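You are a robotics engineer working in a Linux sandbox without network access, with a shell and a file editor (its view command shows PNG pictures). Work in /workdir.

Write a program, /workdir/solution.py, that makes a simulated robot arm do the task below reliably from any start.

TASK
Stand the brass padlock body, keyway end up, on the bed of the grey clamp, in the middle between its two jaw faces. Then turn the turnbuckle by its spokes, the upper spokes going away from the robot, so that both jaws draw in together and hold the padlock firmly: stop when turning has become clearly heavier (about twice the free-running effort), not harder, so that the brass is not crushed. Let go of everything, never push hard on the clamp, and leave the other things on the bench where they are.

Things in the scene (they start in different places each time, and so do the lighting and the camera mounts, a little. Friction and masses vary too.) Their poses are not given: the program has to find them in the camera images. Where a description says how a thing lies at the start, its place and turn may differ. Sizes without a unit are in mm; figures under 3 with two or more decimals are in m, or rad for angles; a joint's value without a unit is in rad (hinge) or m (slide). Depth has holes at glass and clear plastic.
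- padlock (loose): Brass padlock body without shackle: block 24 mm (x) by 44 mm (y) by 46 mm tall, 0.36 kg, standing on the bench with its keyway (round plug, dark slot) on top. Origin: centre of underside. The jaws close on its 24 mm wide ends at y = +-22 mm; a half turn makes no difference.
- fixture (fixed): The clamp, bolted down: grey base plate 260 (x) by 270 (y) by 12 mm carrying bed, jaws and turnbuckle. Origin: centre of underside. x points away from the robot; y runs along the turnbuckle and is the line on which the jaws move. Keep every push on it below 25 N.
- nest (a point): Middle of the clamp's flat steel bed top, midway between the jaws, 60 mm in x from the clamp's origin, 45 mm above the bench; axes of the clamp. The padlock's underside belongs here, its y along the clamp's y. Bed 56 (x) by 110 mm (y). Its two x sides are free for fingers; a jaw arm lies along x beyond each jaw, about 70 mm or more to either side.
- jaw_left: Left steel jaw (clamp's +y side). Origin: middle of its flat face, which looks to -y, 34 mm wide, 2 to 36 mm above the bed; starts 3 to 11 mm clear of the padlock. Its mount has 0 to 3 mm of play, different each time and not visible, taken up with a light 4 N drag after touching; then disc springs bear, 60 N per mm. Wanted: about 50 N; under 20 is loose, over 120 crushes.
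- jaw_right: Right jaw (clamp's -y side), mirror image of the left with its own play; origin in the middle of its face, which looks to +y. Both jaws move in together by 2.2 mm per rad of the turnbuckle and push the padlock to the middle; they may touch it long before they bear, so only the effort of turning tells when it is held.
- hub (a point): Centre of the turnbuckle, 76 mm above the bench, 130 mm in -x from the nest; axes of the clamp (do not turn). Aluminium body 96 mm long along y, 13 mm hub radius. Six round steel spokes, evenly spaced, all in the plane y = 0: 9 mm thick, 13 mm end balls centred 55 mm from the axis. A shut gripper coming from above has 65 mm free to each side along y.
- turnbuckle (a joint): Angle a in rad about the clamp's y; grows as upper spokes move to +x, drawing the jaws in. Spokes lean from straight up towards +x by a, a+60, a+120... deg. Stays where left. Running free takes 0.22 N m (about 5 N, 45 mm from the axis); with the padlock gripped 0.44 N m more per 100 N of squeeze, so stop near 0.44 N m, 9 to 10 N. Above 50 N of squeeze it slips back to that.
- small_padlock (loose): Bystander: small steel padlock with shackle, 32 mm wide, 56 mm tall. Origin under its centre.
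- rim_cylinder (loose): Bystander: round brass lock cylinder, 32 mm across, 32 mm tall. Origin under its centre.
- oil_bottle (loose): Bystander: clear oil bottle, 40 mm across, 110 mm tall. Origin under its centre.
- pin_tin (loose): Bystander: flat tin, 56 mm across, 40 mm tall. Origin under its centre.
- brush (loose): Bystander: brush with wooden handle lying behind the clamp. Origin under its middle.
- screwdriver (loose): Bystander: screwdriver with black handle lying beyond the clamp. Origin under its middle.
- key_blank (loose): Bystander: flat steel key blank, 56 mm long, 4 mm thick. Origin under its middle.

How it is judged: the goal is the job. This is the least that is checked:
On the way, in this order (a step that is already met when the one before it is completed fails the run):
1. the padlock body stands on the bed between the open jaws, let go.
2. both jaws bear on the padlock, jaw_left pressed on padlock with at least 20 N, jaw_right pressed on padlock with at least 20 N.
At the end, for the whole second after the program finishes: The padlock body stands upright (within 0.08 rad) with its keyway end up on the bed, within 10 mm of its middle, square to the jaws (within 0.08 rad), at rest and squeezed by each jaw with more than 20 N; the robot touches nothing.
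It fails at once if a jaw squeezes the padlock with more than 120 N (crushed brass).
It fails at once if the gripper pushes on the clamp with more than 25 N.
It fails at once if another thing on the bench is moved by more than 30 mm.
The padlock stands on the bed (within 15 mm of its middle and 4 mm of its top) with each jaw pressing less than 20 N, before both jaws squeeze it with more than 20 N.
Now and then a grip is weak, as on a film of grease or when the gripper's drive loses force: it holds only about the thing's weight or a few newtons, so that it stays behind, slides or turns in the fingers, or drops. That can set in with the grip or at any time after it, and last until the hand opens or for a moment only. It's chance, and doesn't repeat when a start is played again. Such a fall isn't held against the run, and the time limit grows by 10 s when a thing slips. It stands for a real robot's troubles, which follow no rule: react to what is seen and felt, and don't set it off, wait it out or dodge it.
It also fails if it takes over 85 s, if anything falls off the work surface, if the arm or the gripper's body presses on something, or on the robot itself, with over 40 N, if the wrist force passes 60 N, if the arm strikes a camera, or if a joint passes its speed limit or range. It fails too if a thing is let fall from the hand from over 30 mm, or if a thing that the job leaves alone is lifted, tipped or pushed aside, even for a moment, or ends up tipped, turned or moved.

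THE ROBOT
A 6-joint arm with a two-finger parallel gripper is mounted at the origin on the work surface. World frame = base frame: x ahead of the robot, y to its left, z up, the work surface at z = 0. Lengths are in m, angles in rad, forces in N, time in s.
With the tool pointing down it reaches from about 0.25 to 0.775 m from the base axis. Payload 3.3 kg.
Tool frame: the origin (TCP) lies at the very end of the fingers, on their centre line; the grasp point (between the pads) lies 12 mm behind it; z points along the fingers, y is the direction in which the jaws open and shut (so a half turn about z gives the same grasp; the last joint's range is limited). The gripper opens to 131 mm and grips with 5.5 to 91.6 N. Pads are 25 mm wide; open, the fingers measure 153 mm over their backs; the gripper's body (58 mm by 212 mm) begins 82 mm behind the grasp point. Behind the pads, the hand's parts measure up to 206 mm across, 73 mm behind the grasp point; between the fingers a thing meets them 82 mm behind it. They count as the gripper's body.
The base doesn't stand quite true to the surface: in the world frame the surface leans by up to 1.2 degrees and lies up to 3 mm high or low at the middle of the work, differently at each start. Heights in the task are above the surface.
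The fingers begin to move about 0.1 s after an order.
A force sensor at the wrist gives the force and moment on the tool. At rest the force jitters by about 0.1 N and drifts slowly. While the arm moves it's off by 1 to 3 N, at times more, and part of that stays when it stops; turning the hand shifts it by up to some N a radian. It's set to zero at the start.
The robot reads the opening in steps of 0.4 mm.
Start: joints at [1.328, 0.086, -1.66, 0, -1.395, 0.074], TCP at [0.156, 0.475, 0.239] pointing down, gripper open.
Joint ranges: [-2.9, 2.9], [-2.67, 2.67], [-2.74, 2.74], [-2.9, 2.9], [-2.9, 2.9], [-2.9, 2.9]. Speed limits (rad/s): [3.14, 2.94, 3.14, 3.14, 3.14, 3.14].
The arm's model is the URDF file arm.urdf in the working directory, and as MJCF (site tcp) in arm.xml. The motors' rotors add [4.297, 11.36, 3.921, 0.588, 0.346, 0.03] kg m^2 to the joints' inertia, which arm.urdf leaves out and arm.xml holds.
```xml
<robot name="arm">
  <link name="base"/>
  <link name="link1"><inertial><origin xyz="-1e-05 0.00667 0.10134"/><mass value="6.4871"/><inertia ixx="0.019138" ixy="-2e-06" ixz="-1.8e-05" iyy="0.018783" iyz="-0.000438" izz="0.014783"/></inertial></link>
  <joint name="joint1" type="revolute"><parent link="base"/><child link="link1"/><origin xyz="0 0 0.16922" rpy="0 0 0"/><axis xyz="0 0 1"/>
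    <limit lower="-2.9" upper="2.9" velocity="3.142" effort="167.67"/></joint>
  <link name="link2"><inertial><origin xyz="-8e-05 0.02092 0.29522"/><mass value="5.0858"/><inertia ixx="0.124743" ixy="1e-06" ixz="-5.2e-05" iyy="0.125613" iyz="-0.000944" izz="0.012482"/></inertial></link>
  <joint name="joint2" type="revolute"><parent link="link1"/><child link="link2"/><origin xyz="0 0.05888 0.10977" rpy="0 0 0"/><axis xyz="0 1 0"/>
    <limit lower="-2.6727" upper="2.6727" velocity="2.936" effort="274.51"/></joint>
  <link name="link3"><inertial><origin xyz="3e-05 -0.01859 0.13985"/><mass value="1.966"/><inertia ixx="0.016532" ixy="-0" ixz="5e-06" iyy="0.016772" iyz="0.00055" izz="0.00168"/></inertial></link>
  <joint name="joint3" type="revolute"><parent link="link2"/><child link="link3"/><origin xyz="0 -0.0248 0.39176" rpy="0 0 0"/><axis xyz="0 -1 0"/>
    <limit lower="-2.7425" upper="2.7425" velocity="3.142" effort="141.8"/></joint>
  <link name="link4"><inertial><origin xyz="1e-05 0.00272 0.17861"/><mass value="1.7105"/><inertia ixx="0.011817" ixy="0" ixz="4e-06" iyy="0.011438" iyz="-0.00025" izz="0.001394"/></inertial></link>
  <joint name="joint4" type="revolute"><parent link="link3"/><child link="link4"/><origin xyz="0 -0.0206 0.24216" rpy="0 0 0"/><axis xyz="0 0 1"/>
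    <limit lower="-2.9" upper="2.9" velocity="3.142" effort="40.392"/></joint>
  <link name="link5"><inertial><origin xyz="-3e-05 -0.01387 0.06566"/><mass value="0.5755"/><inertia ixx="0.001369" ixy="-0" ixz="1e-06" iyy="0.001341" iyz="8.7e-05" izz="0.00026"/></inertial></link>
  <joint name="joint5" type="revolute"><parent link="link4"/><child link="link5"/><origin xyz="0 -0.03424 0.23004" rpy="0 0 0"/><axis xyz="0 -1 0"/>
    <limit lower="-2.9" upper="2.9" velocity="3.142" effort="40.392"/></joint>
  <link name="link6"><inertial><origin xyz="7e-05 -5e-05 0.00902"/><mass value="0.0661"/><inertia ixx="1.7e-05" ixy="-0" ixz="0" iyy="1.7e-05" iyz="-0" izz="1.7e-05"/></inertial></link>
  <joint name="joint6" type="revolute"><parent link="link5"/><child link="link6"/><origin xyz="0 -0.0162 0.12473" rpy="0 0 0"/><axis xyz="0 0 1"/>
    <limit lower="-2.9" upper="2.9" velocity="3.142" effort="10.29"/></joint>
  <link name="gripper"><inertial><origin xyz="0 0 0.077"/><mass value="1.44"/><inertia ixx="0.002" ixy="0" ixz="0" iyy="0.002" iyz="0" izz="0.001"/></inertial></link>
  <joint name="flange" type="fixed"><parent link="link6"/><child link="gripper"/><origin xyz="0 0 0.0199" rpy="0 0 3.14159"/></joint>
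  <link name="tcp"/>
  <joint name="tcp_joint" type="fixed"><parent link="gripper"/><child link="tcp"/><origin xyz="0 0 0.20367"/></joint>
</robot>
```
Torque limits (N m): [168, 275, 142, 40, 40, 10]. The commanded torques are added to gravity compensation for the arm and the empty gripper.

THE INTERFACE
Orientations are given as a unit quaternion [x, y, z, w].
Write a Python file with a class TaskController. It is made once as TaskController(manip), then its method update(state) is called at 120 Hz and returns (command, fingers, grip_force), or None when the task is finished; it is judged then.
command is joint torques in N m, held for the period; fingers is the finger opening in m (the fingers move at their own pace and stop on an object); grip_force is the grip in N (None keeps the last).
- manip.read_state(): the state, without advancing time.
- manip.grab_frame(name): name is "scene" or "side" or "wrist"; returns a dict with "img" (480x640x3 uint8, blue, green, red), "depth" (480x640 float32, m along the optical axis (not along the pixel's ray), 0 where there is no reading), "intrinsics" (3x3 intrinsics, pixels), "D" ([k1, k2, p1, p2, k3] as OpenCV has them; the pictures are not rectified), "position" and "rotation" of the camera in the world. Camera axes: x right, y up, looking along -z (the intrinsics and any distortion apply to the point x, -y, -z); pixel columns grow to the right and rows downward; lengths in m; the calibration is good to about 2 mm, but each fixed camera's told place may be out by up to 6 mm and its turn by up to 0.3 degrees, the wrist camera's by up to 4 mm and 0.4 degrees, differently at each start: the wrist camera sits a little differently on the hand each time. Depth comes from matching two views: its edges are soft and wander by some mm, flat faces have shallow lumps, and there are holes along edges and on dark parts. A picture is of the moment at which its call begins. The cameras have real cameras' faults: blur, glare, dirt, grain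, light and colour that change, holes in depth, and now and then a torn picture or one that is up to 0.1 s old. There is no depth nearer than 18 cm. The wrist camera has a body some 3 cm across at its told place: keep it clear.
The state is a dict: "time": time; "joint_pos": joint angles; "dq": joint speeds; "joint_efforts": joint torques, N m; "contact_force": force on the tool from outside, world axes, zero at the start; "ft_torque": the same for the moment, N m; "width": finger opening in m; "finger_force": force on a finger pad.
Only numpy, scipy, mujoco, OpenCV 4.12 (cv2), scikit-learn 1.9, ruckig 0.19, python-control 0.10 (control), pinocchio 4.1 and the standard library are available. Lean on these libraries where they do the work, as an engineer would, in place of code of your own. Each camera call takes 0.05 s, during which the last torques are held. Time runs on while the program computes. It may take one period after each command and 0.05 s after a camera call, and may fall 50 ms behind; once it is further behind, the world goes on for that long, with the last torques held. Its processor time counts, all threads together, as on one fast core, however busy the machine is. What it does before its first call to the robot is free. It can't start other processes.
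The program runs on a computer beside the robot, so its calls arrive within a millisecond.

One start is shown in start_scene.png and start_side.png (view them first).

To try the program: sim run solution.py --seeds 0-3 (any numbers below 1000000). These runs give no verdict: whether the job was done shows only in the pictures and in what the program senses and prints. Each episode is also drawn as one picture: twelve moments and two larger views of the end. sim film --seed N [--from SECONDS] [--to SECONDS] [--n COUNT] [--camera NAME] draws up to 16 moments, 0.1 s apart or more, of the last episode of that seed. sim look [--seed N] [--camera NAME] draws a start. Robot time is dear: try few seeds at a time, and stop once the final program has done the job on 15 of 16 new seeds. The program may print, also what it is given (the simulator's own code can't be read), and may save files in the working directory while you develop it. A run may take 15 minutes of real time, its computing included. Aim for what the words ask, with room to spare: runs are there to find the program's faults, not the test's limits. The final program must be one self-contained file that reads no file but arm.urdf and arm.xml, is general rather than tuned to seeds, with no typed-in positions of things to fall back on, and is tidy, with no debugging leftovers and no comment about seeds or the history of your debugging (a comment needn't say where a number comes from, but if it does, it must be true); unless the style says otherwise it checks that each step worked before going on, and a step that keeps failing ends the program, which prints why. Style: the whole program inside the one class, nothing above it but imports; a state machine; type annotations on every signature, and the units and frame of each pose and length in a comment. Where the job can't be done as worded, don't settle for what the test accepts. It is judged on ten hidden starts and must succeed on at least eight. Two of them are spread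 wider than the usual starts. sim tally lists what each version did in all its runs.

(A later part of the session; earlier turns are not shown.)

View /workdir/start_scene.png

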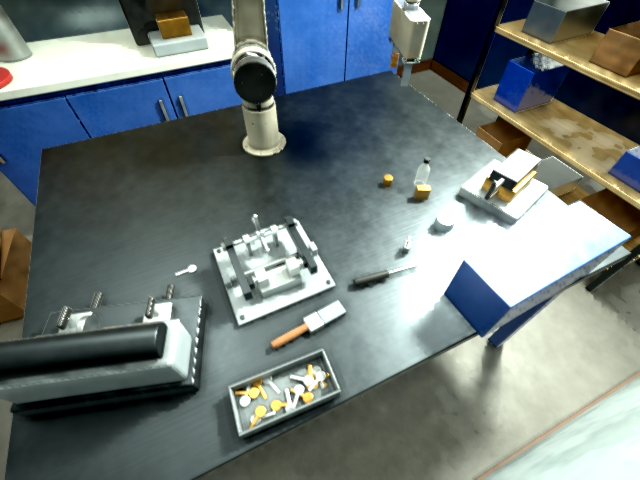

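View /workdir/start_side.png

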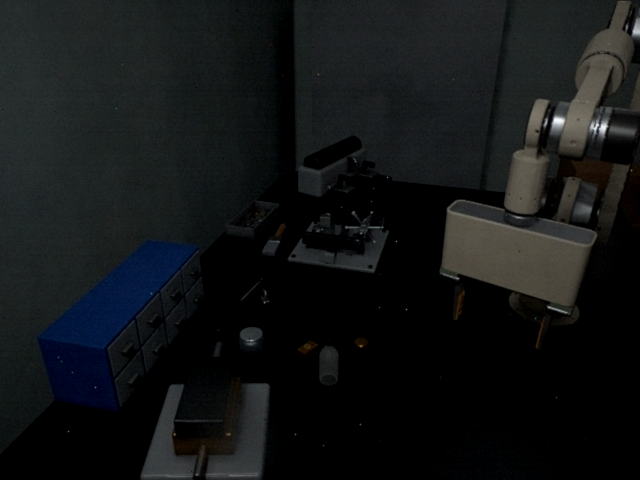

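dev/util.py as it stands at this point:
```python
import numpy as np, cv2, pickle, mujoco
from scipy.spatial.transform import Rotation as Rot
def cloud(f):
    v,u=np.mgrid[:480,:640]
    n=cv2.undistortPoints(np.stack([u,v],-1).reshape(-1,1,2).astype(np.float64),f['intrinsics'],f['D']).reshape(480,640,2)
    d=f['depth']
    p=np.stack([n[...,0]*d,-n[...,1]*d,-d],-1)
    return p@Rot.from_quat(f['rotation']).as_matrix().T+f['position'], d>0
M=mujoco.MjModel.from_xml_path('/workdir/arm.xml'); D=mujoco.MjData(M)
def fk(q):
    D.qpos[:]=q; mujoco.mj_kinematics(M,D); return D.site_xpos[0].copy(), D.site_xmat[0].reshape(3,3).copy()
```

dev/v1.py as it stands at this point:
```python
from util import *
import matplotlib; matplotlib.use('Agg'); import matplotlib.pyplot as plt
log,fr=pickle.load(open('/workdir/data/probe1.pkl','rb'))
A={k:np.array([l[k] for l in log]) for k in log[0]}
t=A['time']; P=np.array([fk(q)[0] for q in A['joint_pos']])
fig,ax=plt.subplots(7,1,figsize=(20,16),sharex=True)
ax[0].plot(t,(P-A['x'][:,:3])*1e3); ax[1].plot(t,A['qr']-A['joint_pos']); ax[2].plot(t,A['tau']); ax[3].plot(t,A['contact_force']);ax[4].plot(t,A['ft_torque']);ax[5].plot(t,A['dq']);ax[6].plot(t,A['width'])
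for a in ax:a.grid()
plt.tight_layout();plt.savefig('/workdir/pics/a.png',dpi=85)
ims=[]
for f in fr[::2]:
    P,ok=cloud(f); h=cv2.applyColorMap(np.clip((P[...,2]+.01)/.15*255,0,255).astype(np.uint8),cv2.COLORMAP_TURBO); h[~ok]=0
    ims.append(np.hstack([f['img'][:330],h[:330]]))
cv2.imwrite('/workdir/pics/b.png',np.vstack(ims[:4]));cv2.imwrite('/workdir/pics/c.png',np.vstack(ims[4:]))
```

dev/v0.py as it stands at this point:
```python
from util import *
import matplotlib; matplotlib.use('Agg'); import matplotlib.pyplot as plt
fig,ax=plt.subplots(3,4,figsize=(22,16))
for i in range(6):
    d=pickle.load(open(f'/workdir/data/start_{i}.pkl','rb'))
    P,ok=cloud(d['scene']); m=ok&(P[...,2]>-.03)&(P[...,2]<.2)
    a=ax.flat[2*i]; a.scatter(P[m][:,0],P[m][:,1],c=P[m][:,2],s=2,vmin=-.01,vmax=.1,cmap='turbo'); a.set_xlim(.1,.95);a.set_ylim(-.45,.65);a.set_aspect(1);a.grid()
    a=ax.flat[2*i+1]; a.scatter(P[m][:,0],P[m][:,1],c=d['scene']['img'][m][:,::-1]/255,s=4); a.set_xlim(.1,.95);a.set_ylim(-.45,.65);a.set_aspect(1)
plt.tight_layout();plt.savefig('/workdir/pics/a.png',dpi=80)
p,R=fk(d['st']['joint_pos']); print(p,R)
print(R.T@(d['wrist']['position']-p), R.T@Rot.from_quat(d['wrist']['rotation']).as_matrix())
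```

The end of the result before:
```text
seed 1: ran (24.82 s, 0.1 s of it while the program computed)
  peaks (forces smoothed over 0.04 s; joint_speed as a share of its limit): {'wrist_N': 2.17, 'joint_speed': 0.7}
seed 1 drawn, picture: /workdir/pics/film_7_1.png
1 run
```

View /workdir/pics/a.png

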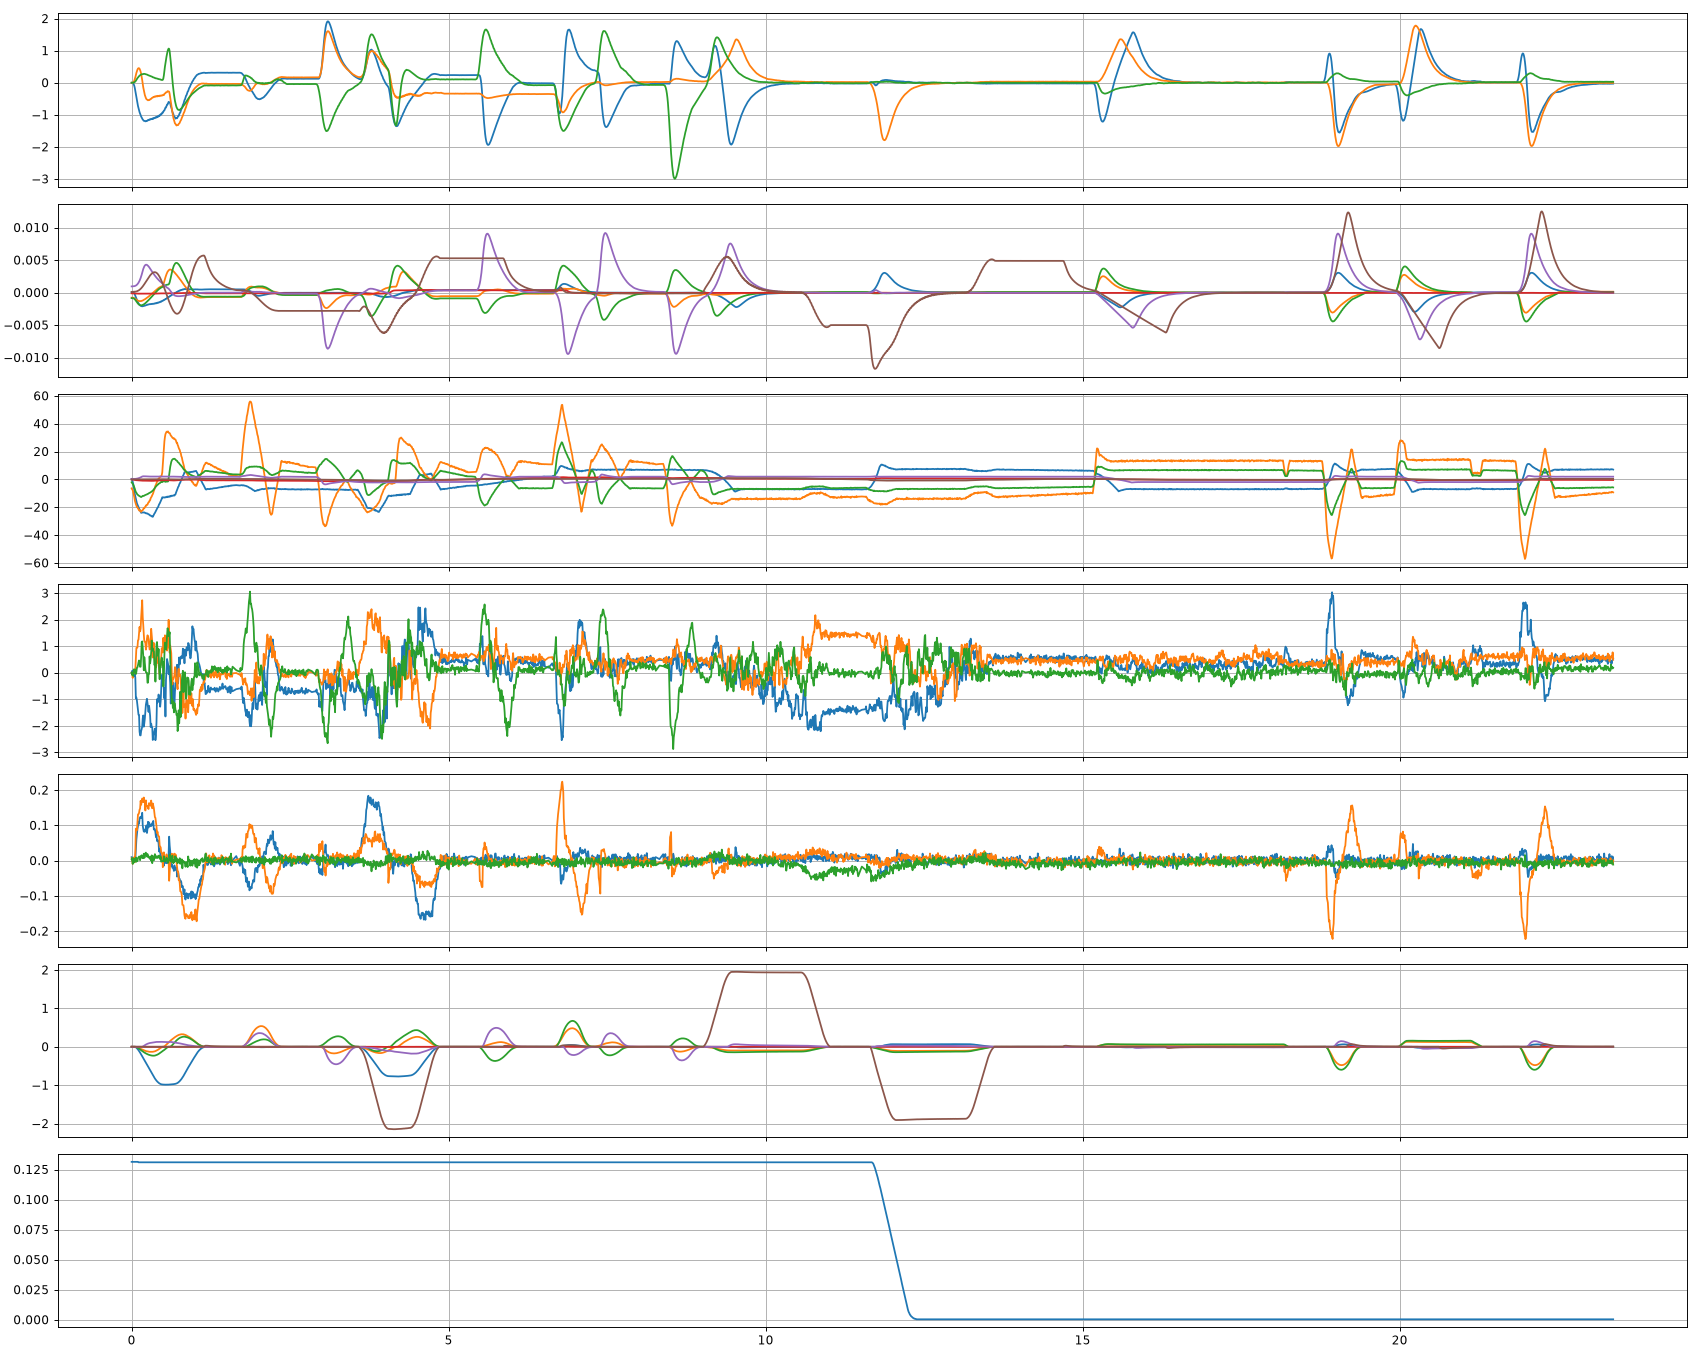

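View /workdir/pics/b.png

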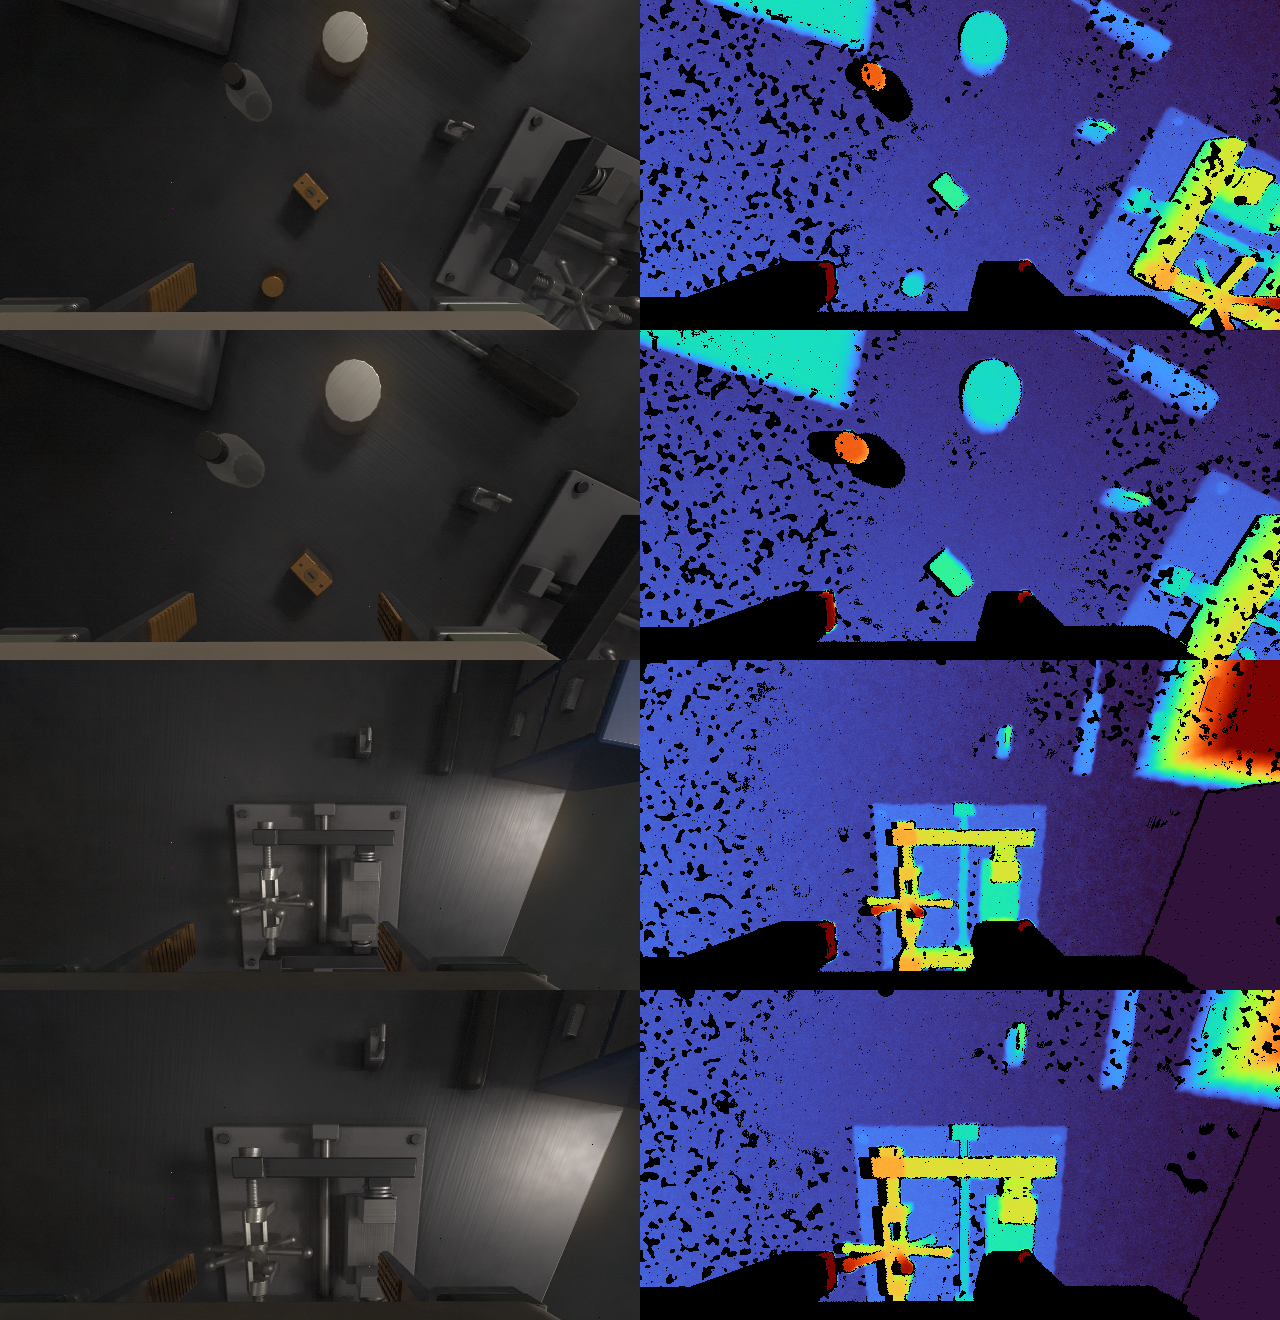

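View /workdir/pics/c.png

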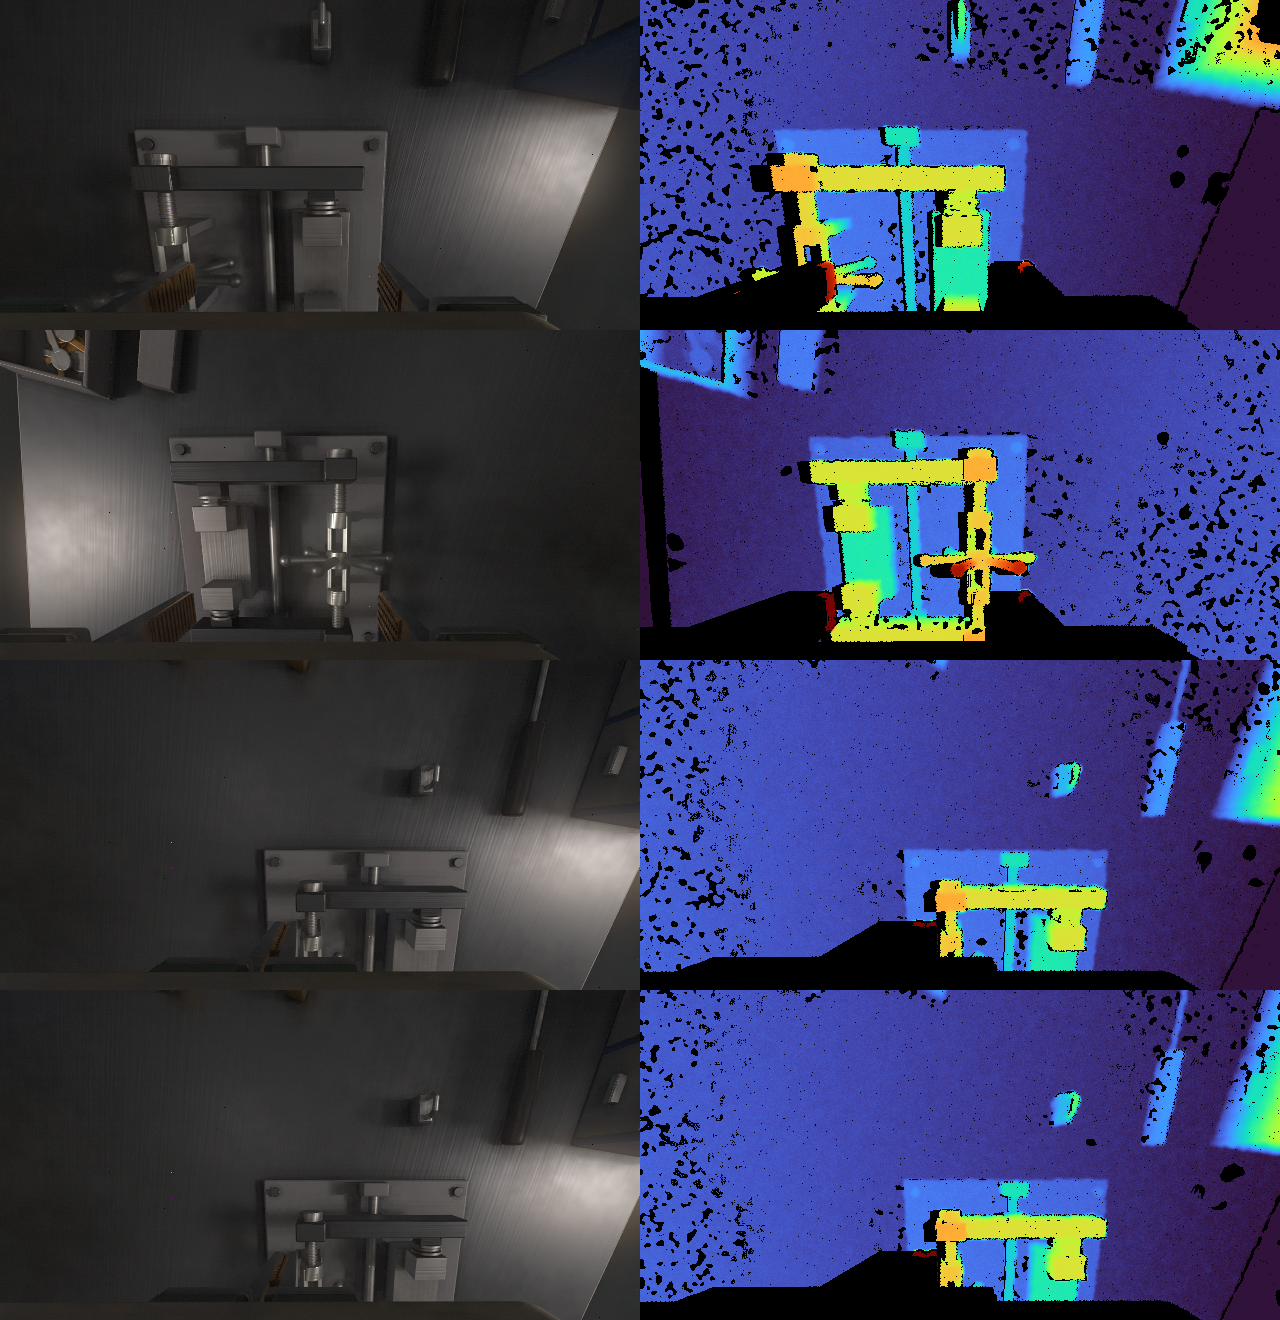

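```bash
cd /workdir/dev; cat > v2.py <<'E'
from util import *
import matplotlib; matplotlib.use('Agg'); import matplotlib.pyplot as plt
log,fr=pickle.load(open('/workdir/data/probe1.pkl','rb'))
A={k:np.array([l[k] for l in log]) for k in log[0]}
t=A['time']; M.opt.gravity[:]=0
acc=np.gradient(A['dq'],t,axis=0); R=[]
for q,v,a in zip(A['joint_pos'],A['dq'],acc):
    D.qpos[:]=q;D.qvel[:]=v;D.qacc[:]=a;mujoco.mj_inverse(M,D);R.append(D.qfrc_inverse.copy())
res=A['tau']-np.array(R)
for j in range(6):
    m=abs(A['dq'][:,j])>.015
    if m.sum()>10: print(j,np.linalg.lstsq(np.c_[np.sign(A['dq'][m,j]),A['dq'][m,j],np.ones(m.sum())],res[m,j],rcond=None)[0])
    else: print(j,np.percentile(A['tau'][:,j],[1,99]))
fig,ax=plt.subplots(2,2,figsize=(20,20))
for a,i in zip(ax.flat,[4,6,8,10]):
    P,ok=cloud(fr[i]); Q=P[ok]
    m=(abs(Q[:,2])<.015)
    for th in [.01,.005,.003]:
        c=np.linalg.lstsq(np.c_[Q[m,:2],np.ones(m.sum())],Q[m,2],rcond=None)[0]; h=Q[:,2]-np.c_[Q[:,:2],np.ones(len(Q))]@c; m=abs(h)<th
    print(c,c@[.6,0,1],h[m].std())
    c_,s_=np.cos(.2),np.sin(.2); X=(Q[:,:2]-[.6,0])@np.array([[c_,-s_],[s_,c_]])*1e3
    o=np.argsort(h); sc=a.scatter(X[o,0],X[o,1],c=h[o]*1e3,s=9,vmin=0,vmax=140,cmap='nipy_spectral'); a.set_xlim(-160,160);a.set_ylim(-160,160);a.set_aspect(1);a.set_xticks(range(-160,160,20));a.set_yticks(range(-160,160,20));a.grid(alpha=.3)
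plt.colorbar(sc)
plt.tight_layout();plt.savefig('/workdir/pics/a.png',dpi=85)
im=fr[10]['img'][90:320,150:420]; cv2.imwrite('/workdir/pics/b.png',cv2.resize(np.clip(im*1.8,0,255).astype(np.uint8),None,fx=4,fy=4,interpolation=cv2.INTER_CUBIC))
E
python v2.py
```

View /workdir/pics/a.png

View /workdir/pics/b.png

View /workdir/pics/film_7_1.png

```text
0 [ 7.11783833  5.12485366 -0.09394627]
1 [13.16504255  7.72505464 -0.02196102]
2 [ 6.53638496  2.97752142 -0.01196564]
3 [-1.75999558  1.46825289]
4 [ 1.94855682e+00  6.75885988e-01 -2.70271916e-04]
5 [3.48394663e-01 2.45382843e-01 2.10254785e-04]
[-0.01862442 -0.00443713  0.00931753] -0.001857122304622389 0.0009625711516254527
[-0.01864284 -0.00443652  0.00967384] -0.0015118659239146803 0.0008523922012788313
[-0.01861819 -0.00446049  0.00998664] -0.0011842764808839088 0.0007970449231644904
[-0.01484039  0.00160422  0.00742304] -0.0014811997756635324 0.0008477044952474622
```

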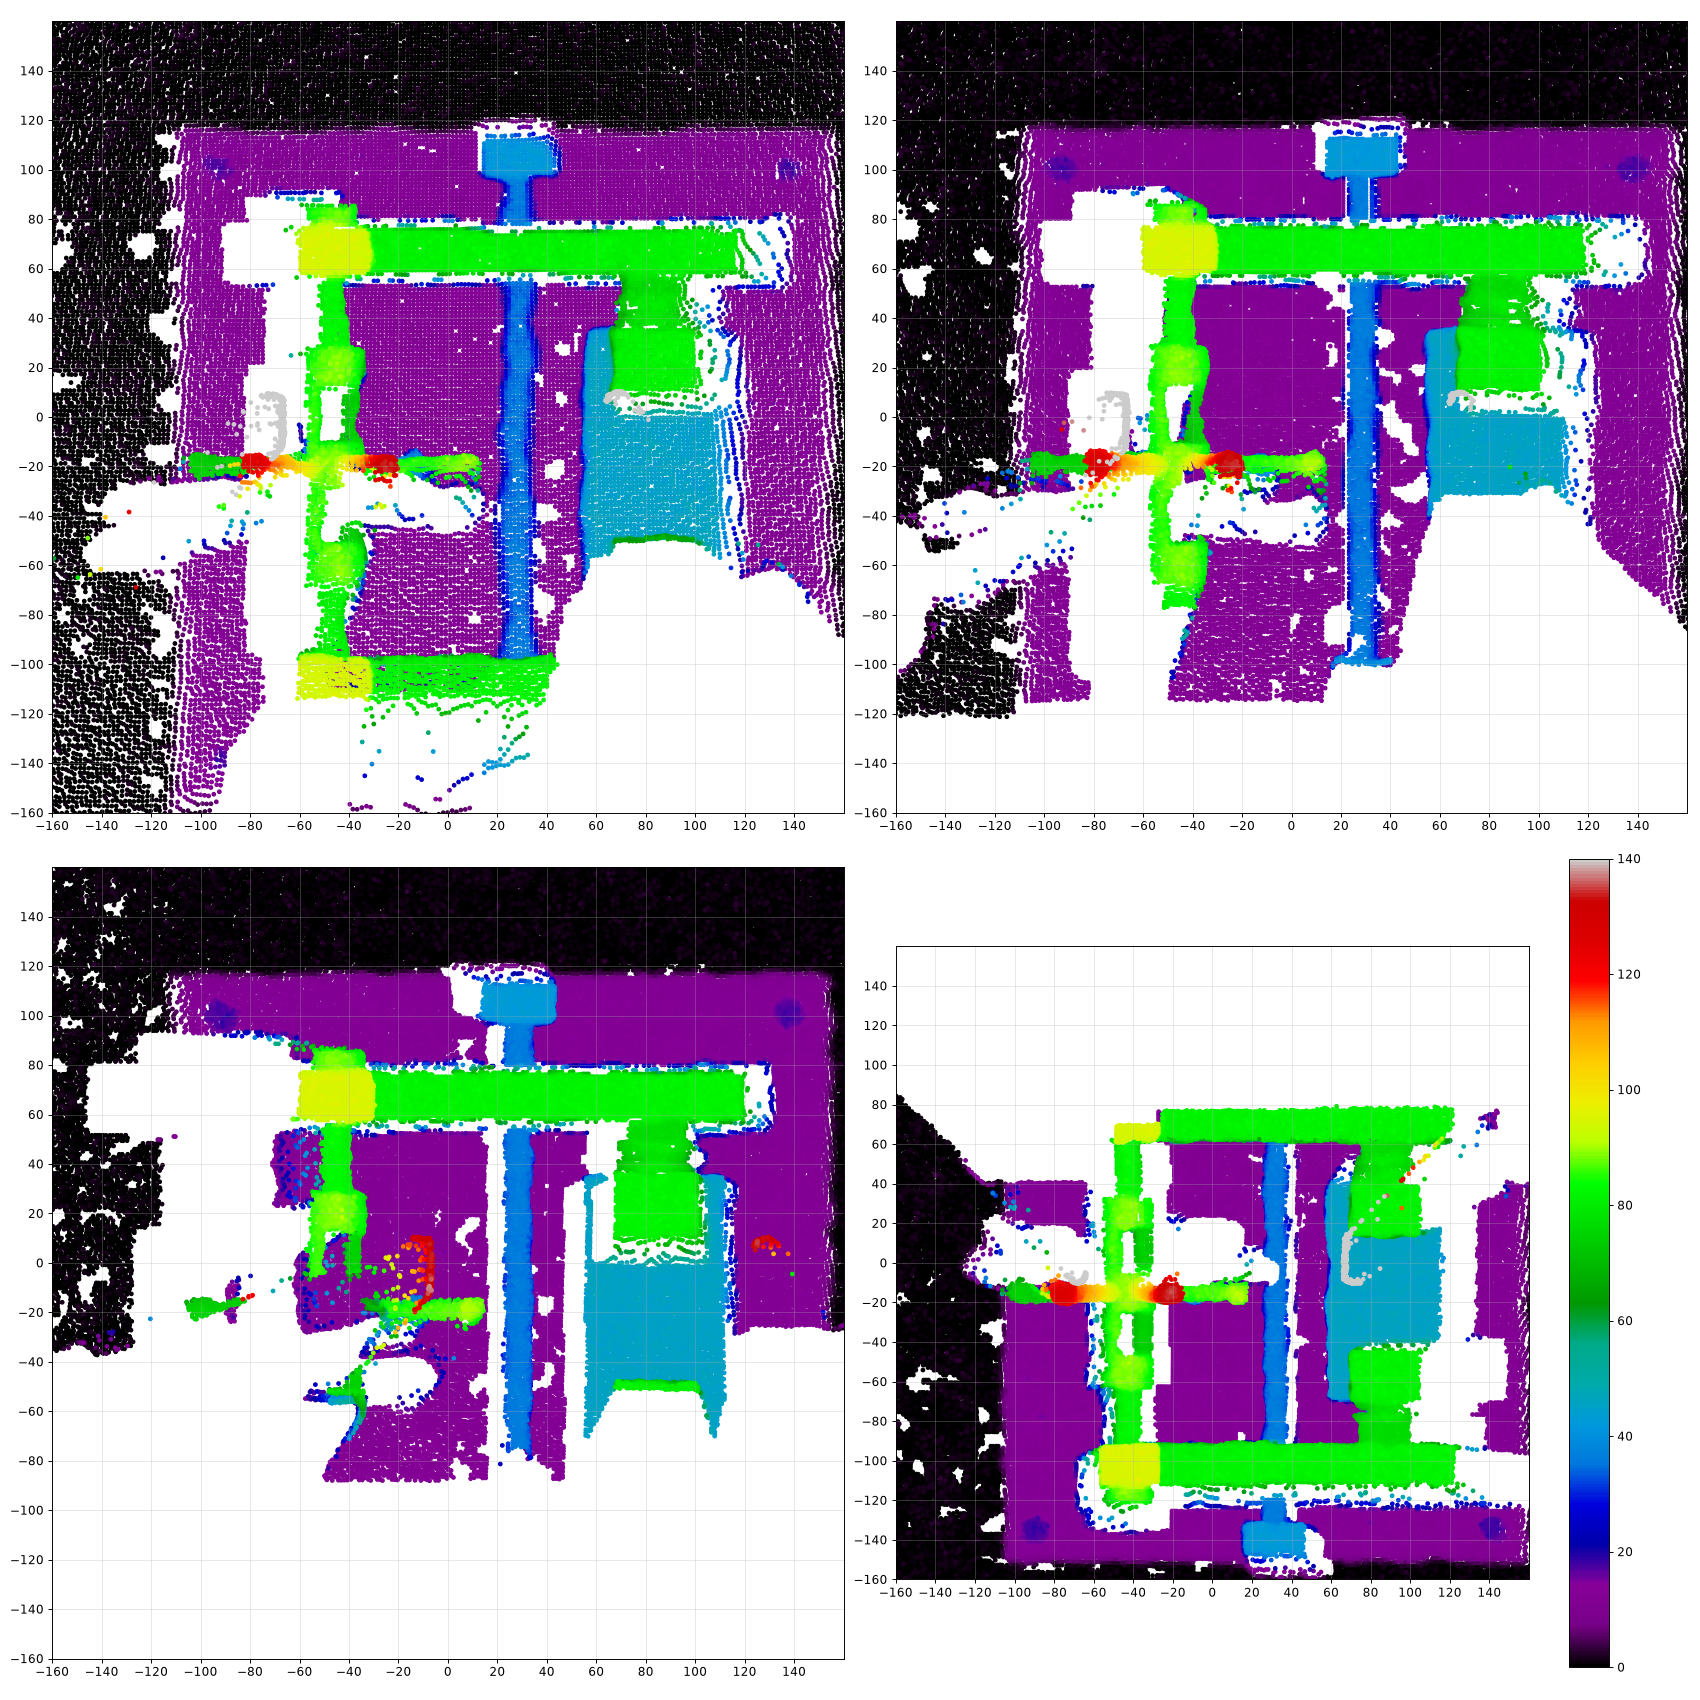

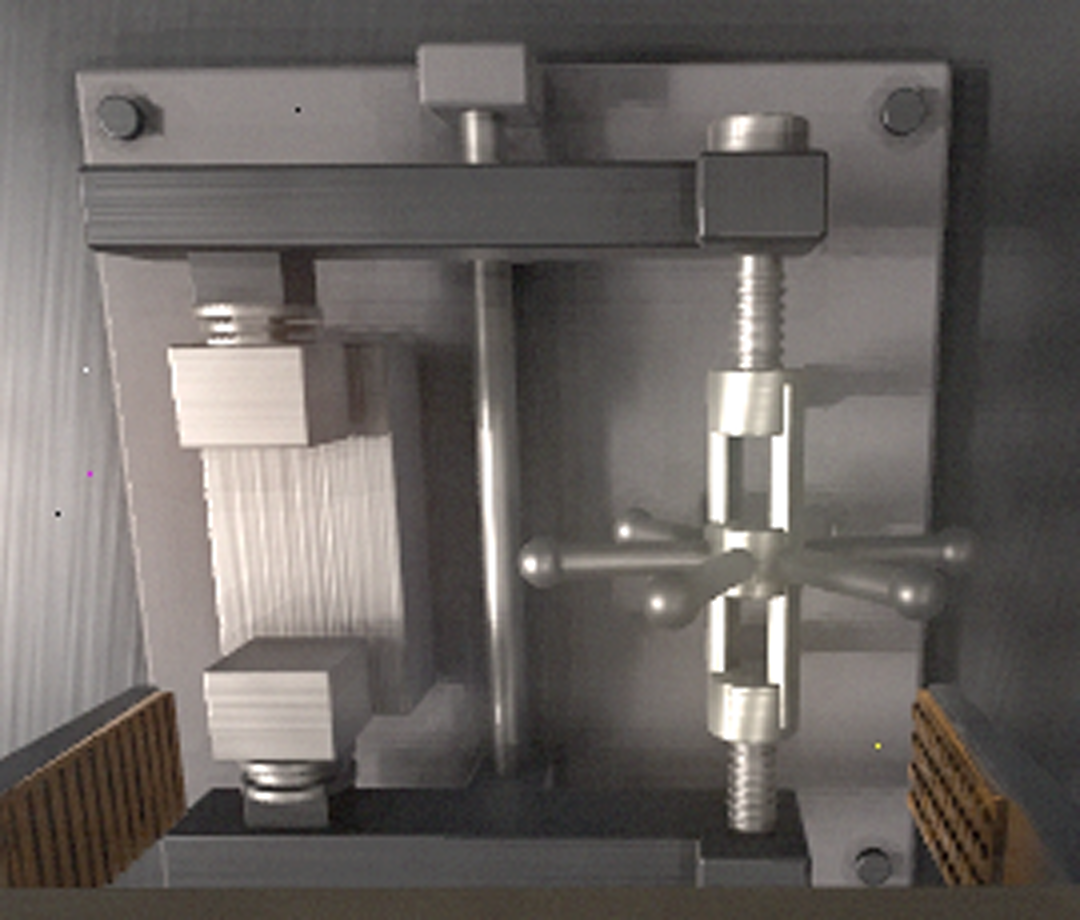

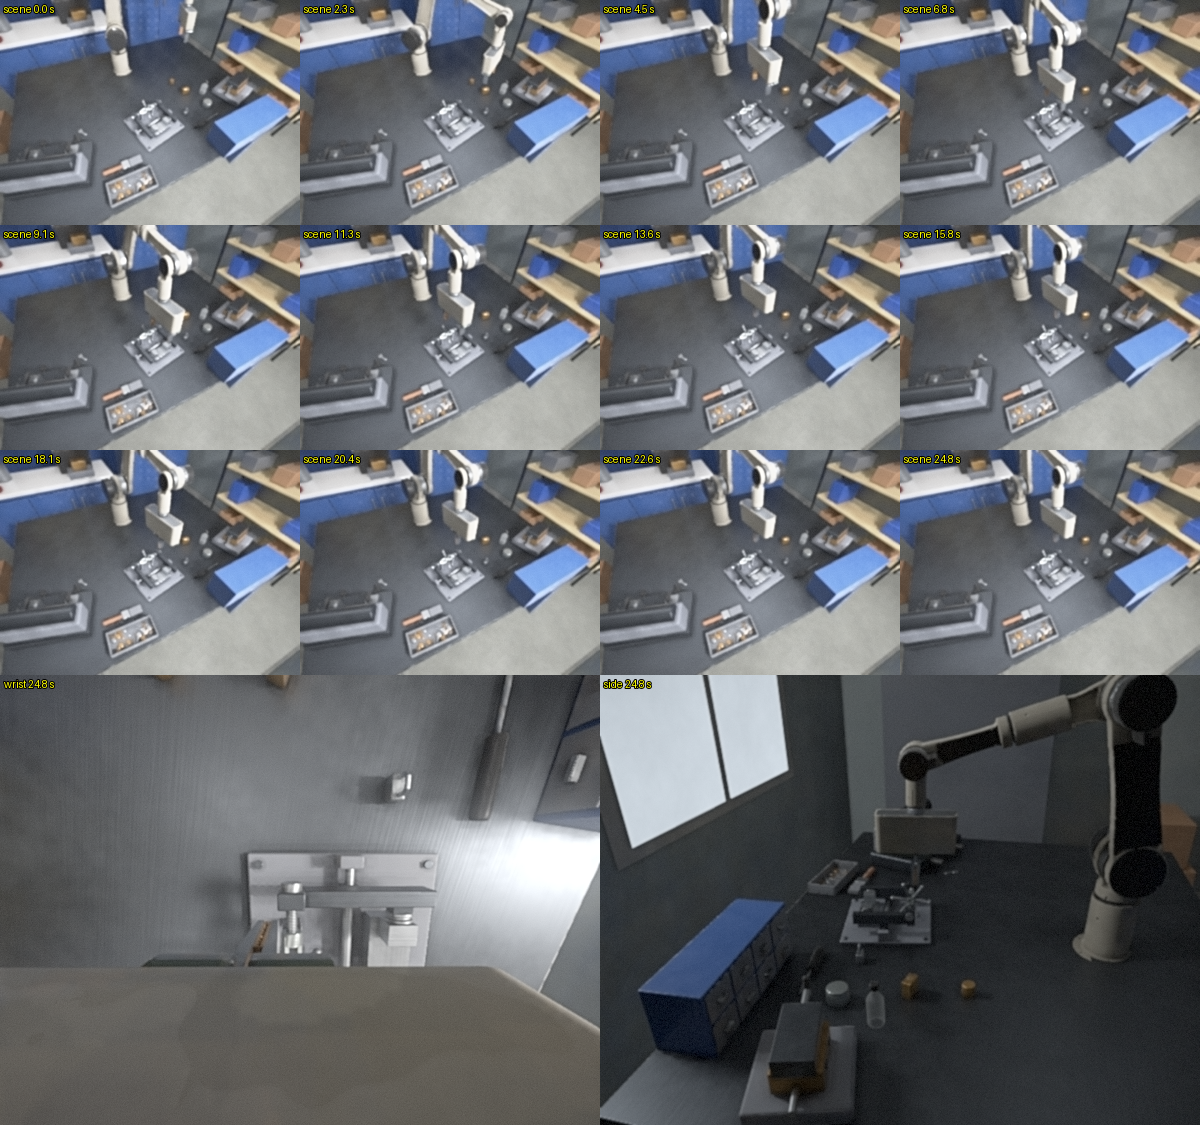

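```bash
cd /workdir; cat > dev/v3.py <<'E'
from util import *
log,fr=pickle.load(open('/workdir/data/probe1.pkl','rb'))
out=[]
for i in (2,3):
    f=fr[i]; im=f['img'][205:285,270:350]; d=f['depth'][205:285,270:350]
    dd=cv2.applyColorMap(np.clip((d-.26)/.07*255,0,255).astype(np.uint8),cv2.COLORMAP_TURBO); dd[d==0]=0
    out+= [np.clip(im*1.7,0,255).astype(np.uint8),dd]
a=cv2.resize(np.hstack(out),None,fx=5,fy=5,interpolation=cv2.INTER_NEAREST)
d=pickle.load(open('/workdir/data/start_0.pkl','rb'))
rows=[]
for i in range(4):
    d=pickle.load(open(f'/workdir/data/start_{i}.pkl','rb')); im=d['side']['img'][180:380,420:620].astype(float); rows.append(cv2.resize((255*(im/im.max())**.6).astype(np.uint8),None,fx=2,fy=2,interpolation=cv2.INTER_CUBIC))
w=[]
for i in range(6):
    d=pickle.load(open(f'/workdir/data/start_{i}.pkl','rb')); w.append(cv2.resize(d['wrist']['img'][:330],(533,275)))
b=np.vstack([np.hstack(w[:3]),np.hstack(w[3:])]); b=np.pad(b,((0,0),(0,1),(0,0)))
cv2.imwrite('/workdir/pics/b.png',np.vstack([a,np.hstack(rows),b]))
print(np.nanstd(np.where((fr[2]['depth']>0)&(fr[3]['depth']>0),np.clip(fr[2]['depth']-fr[3]['depth'],-.005,.005),np.nan)))
E
cd dev; python v3.py
```

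View /workdir/pics/b.png

```text
0.001118346
```

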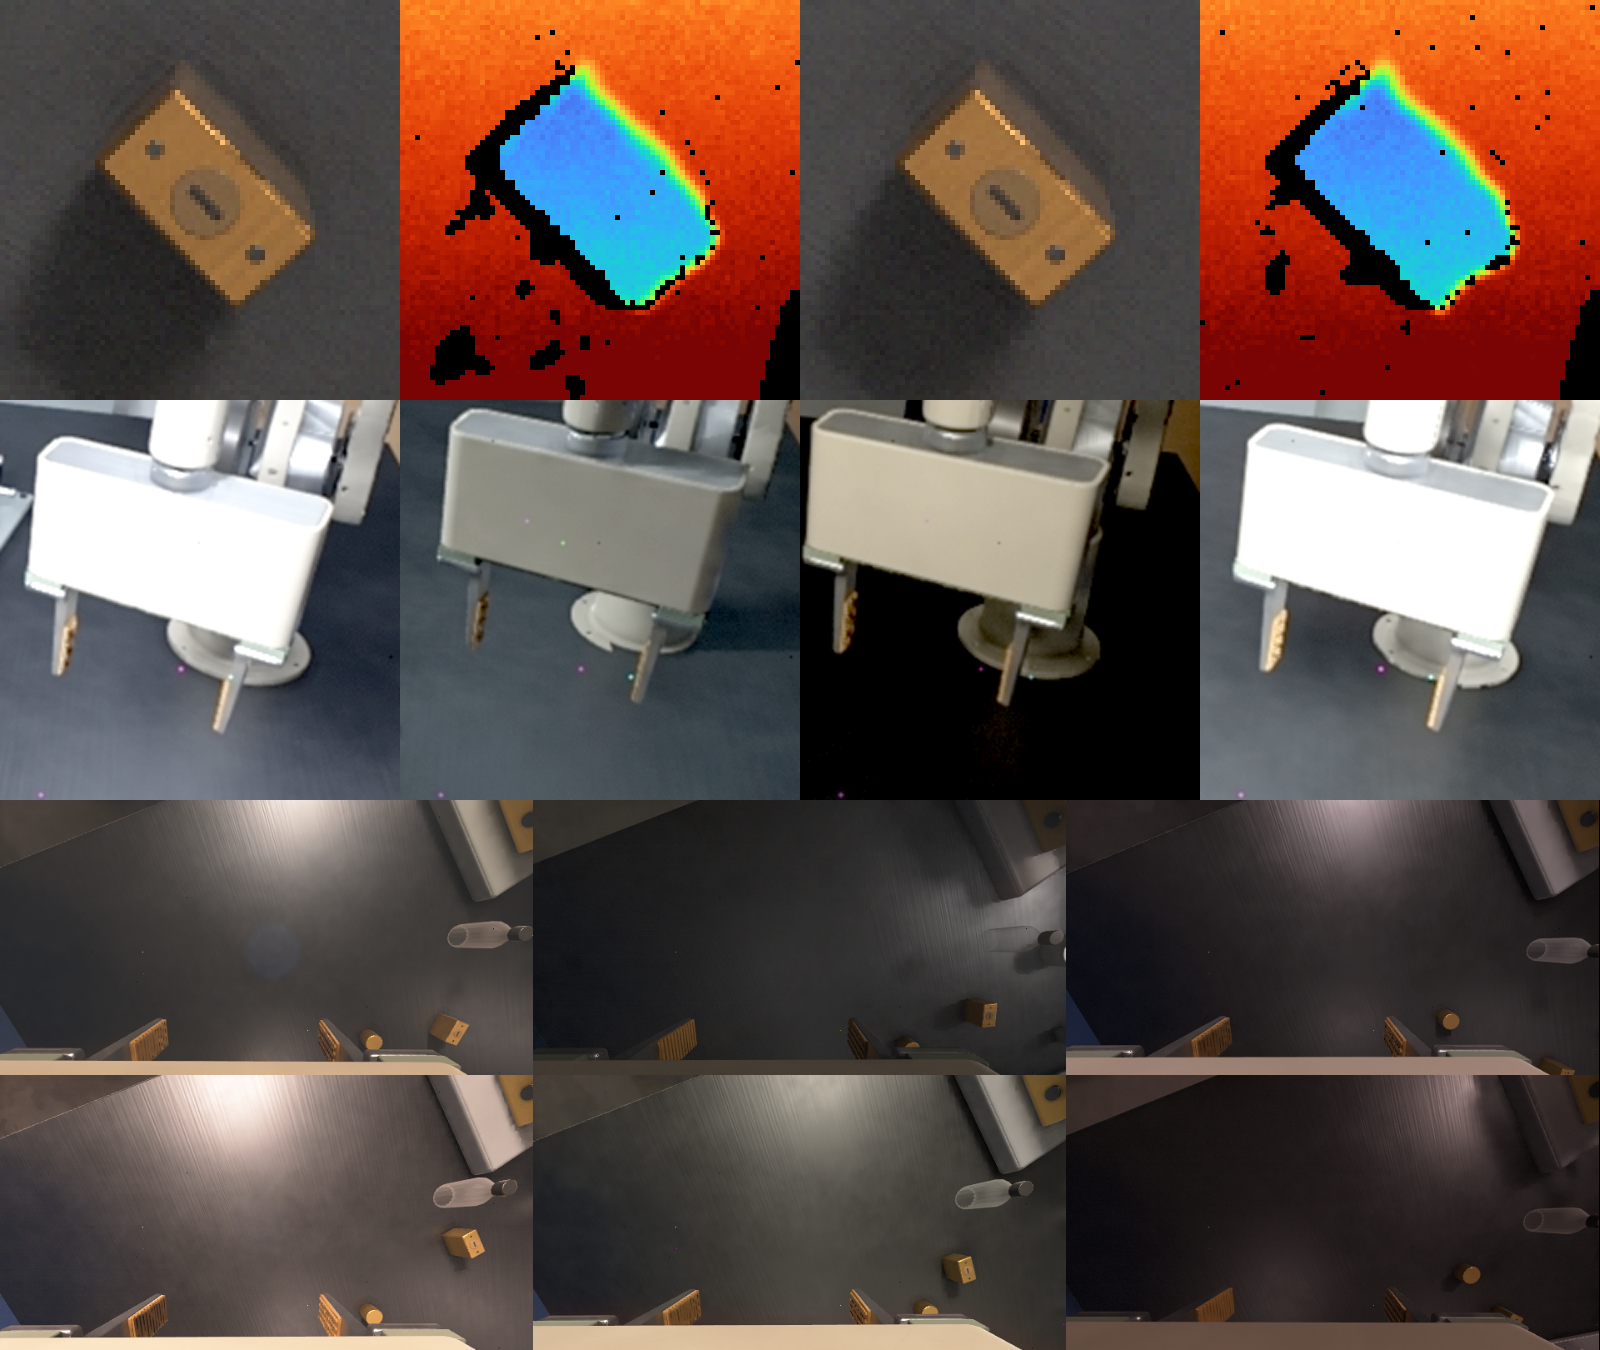

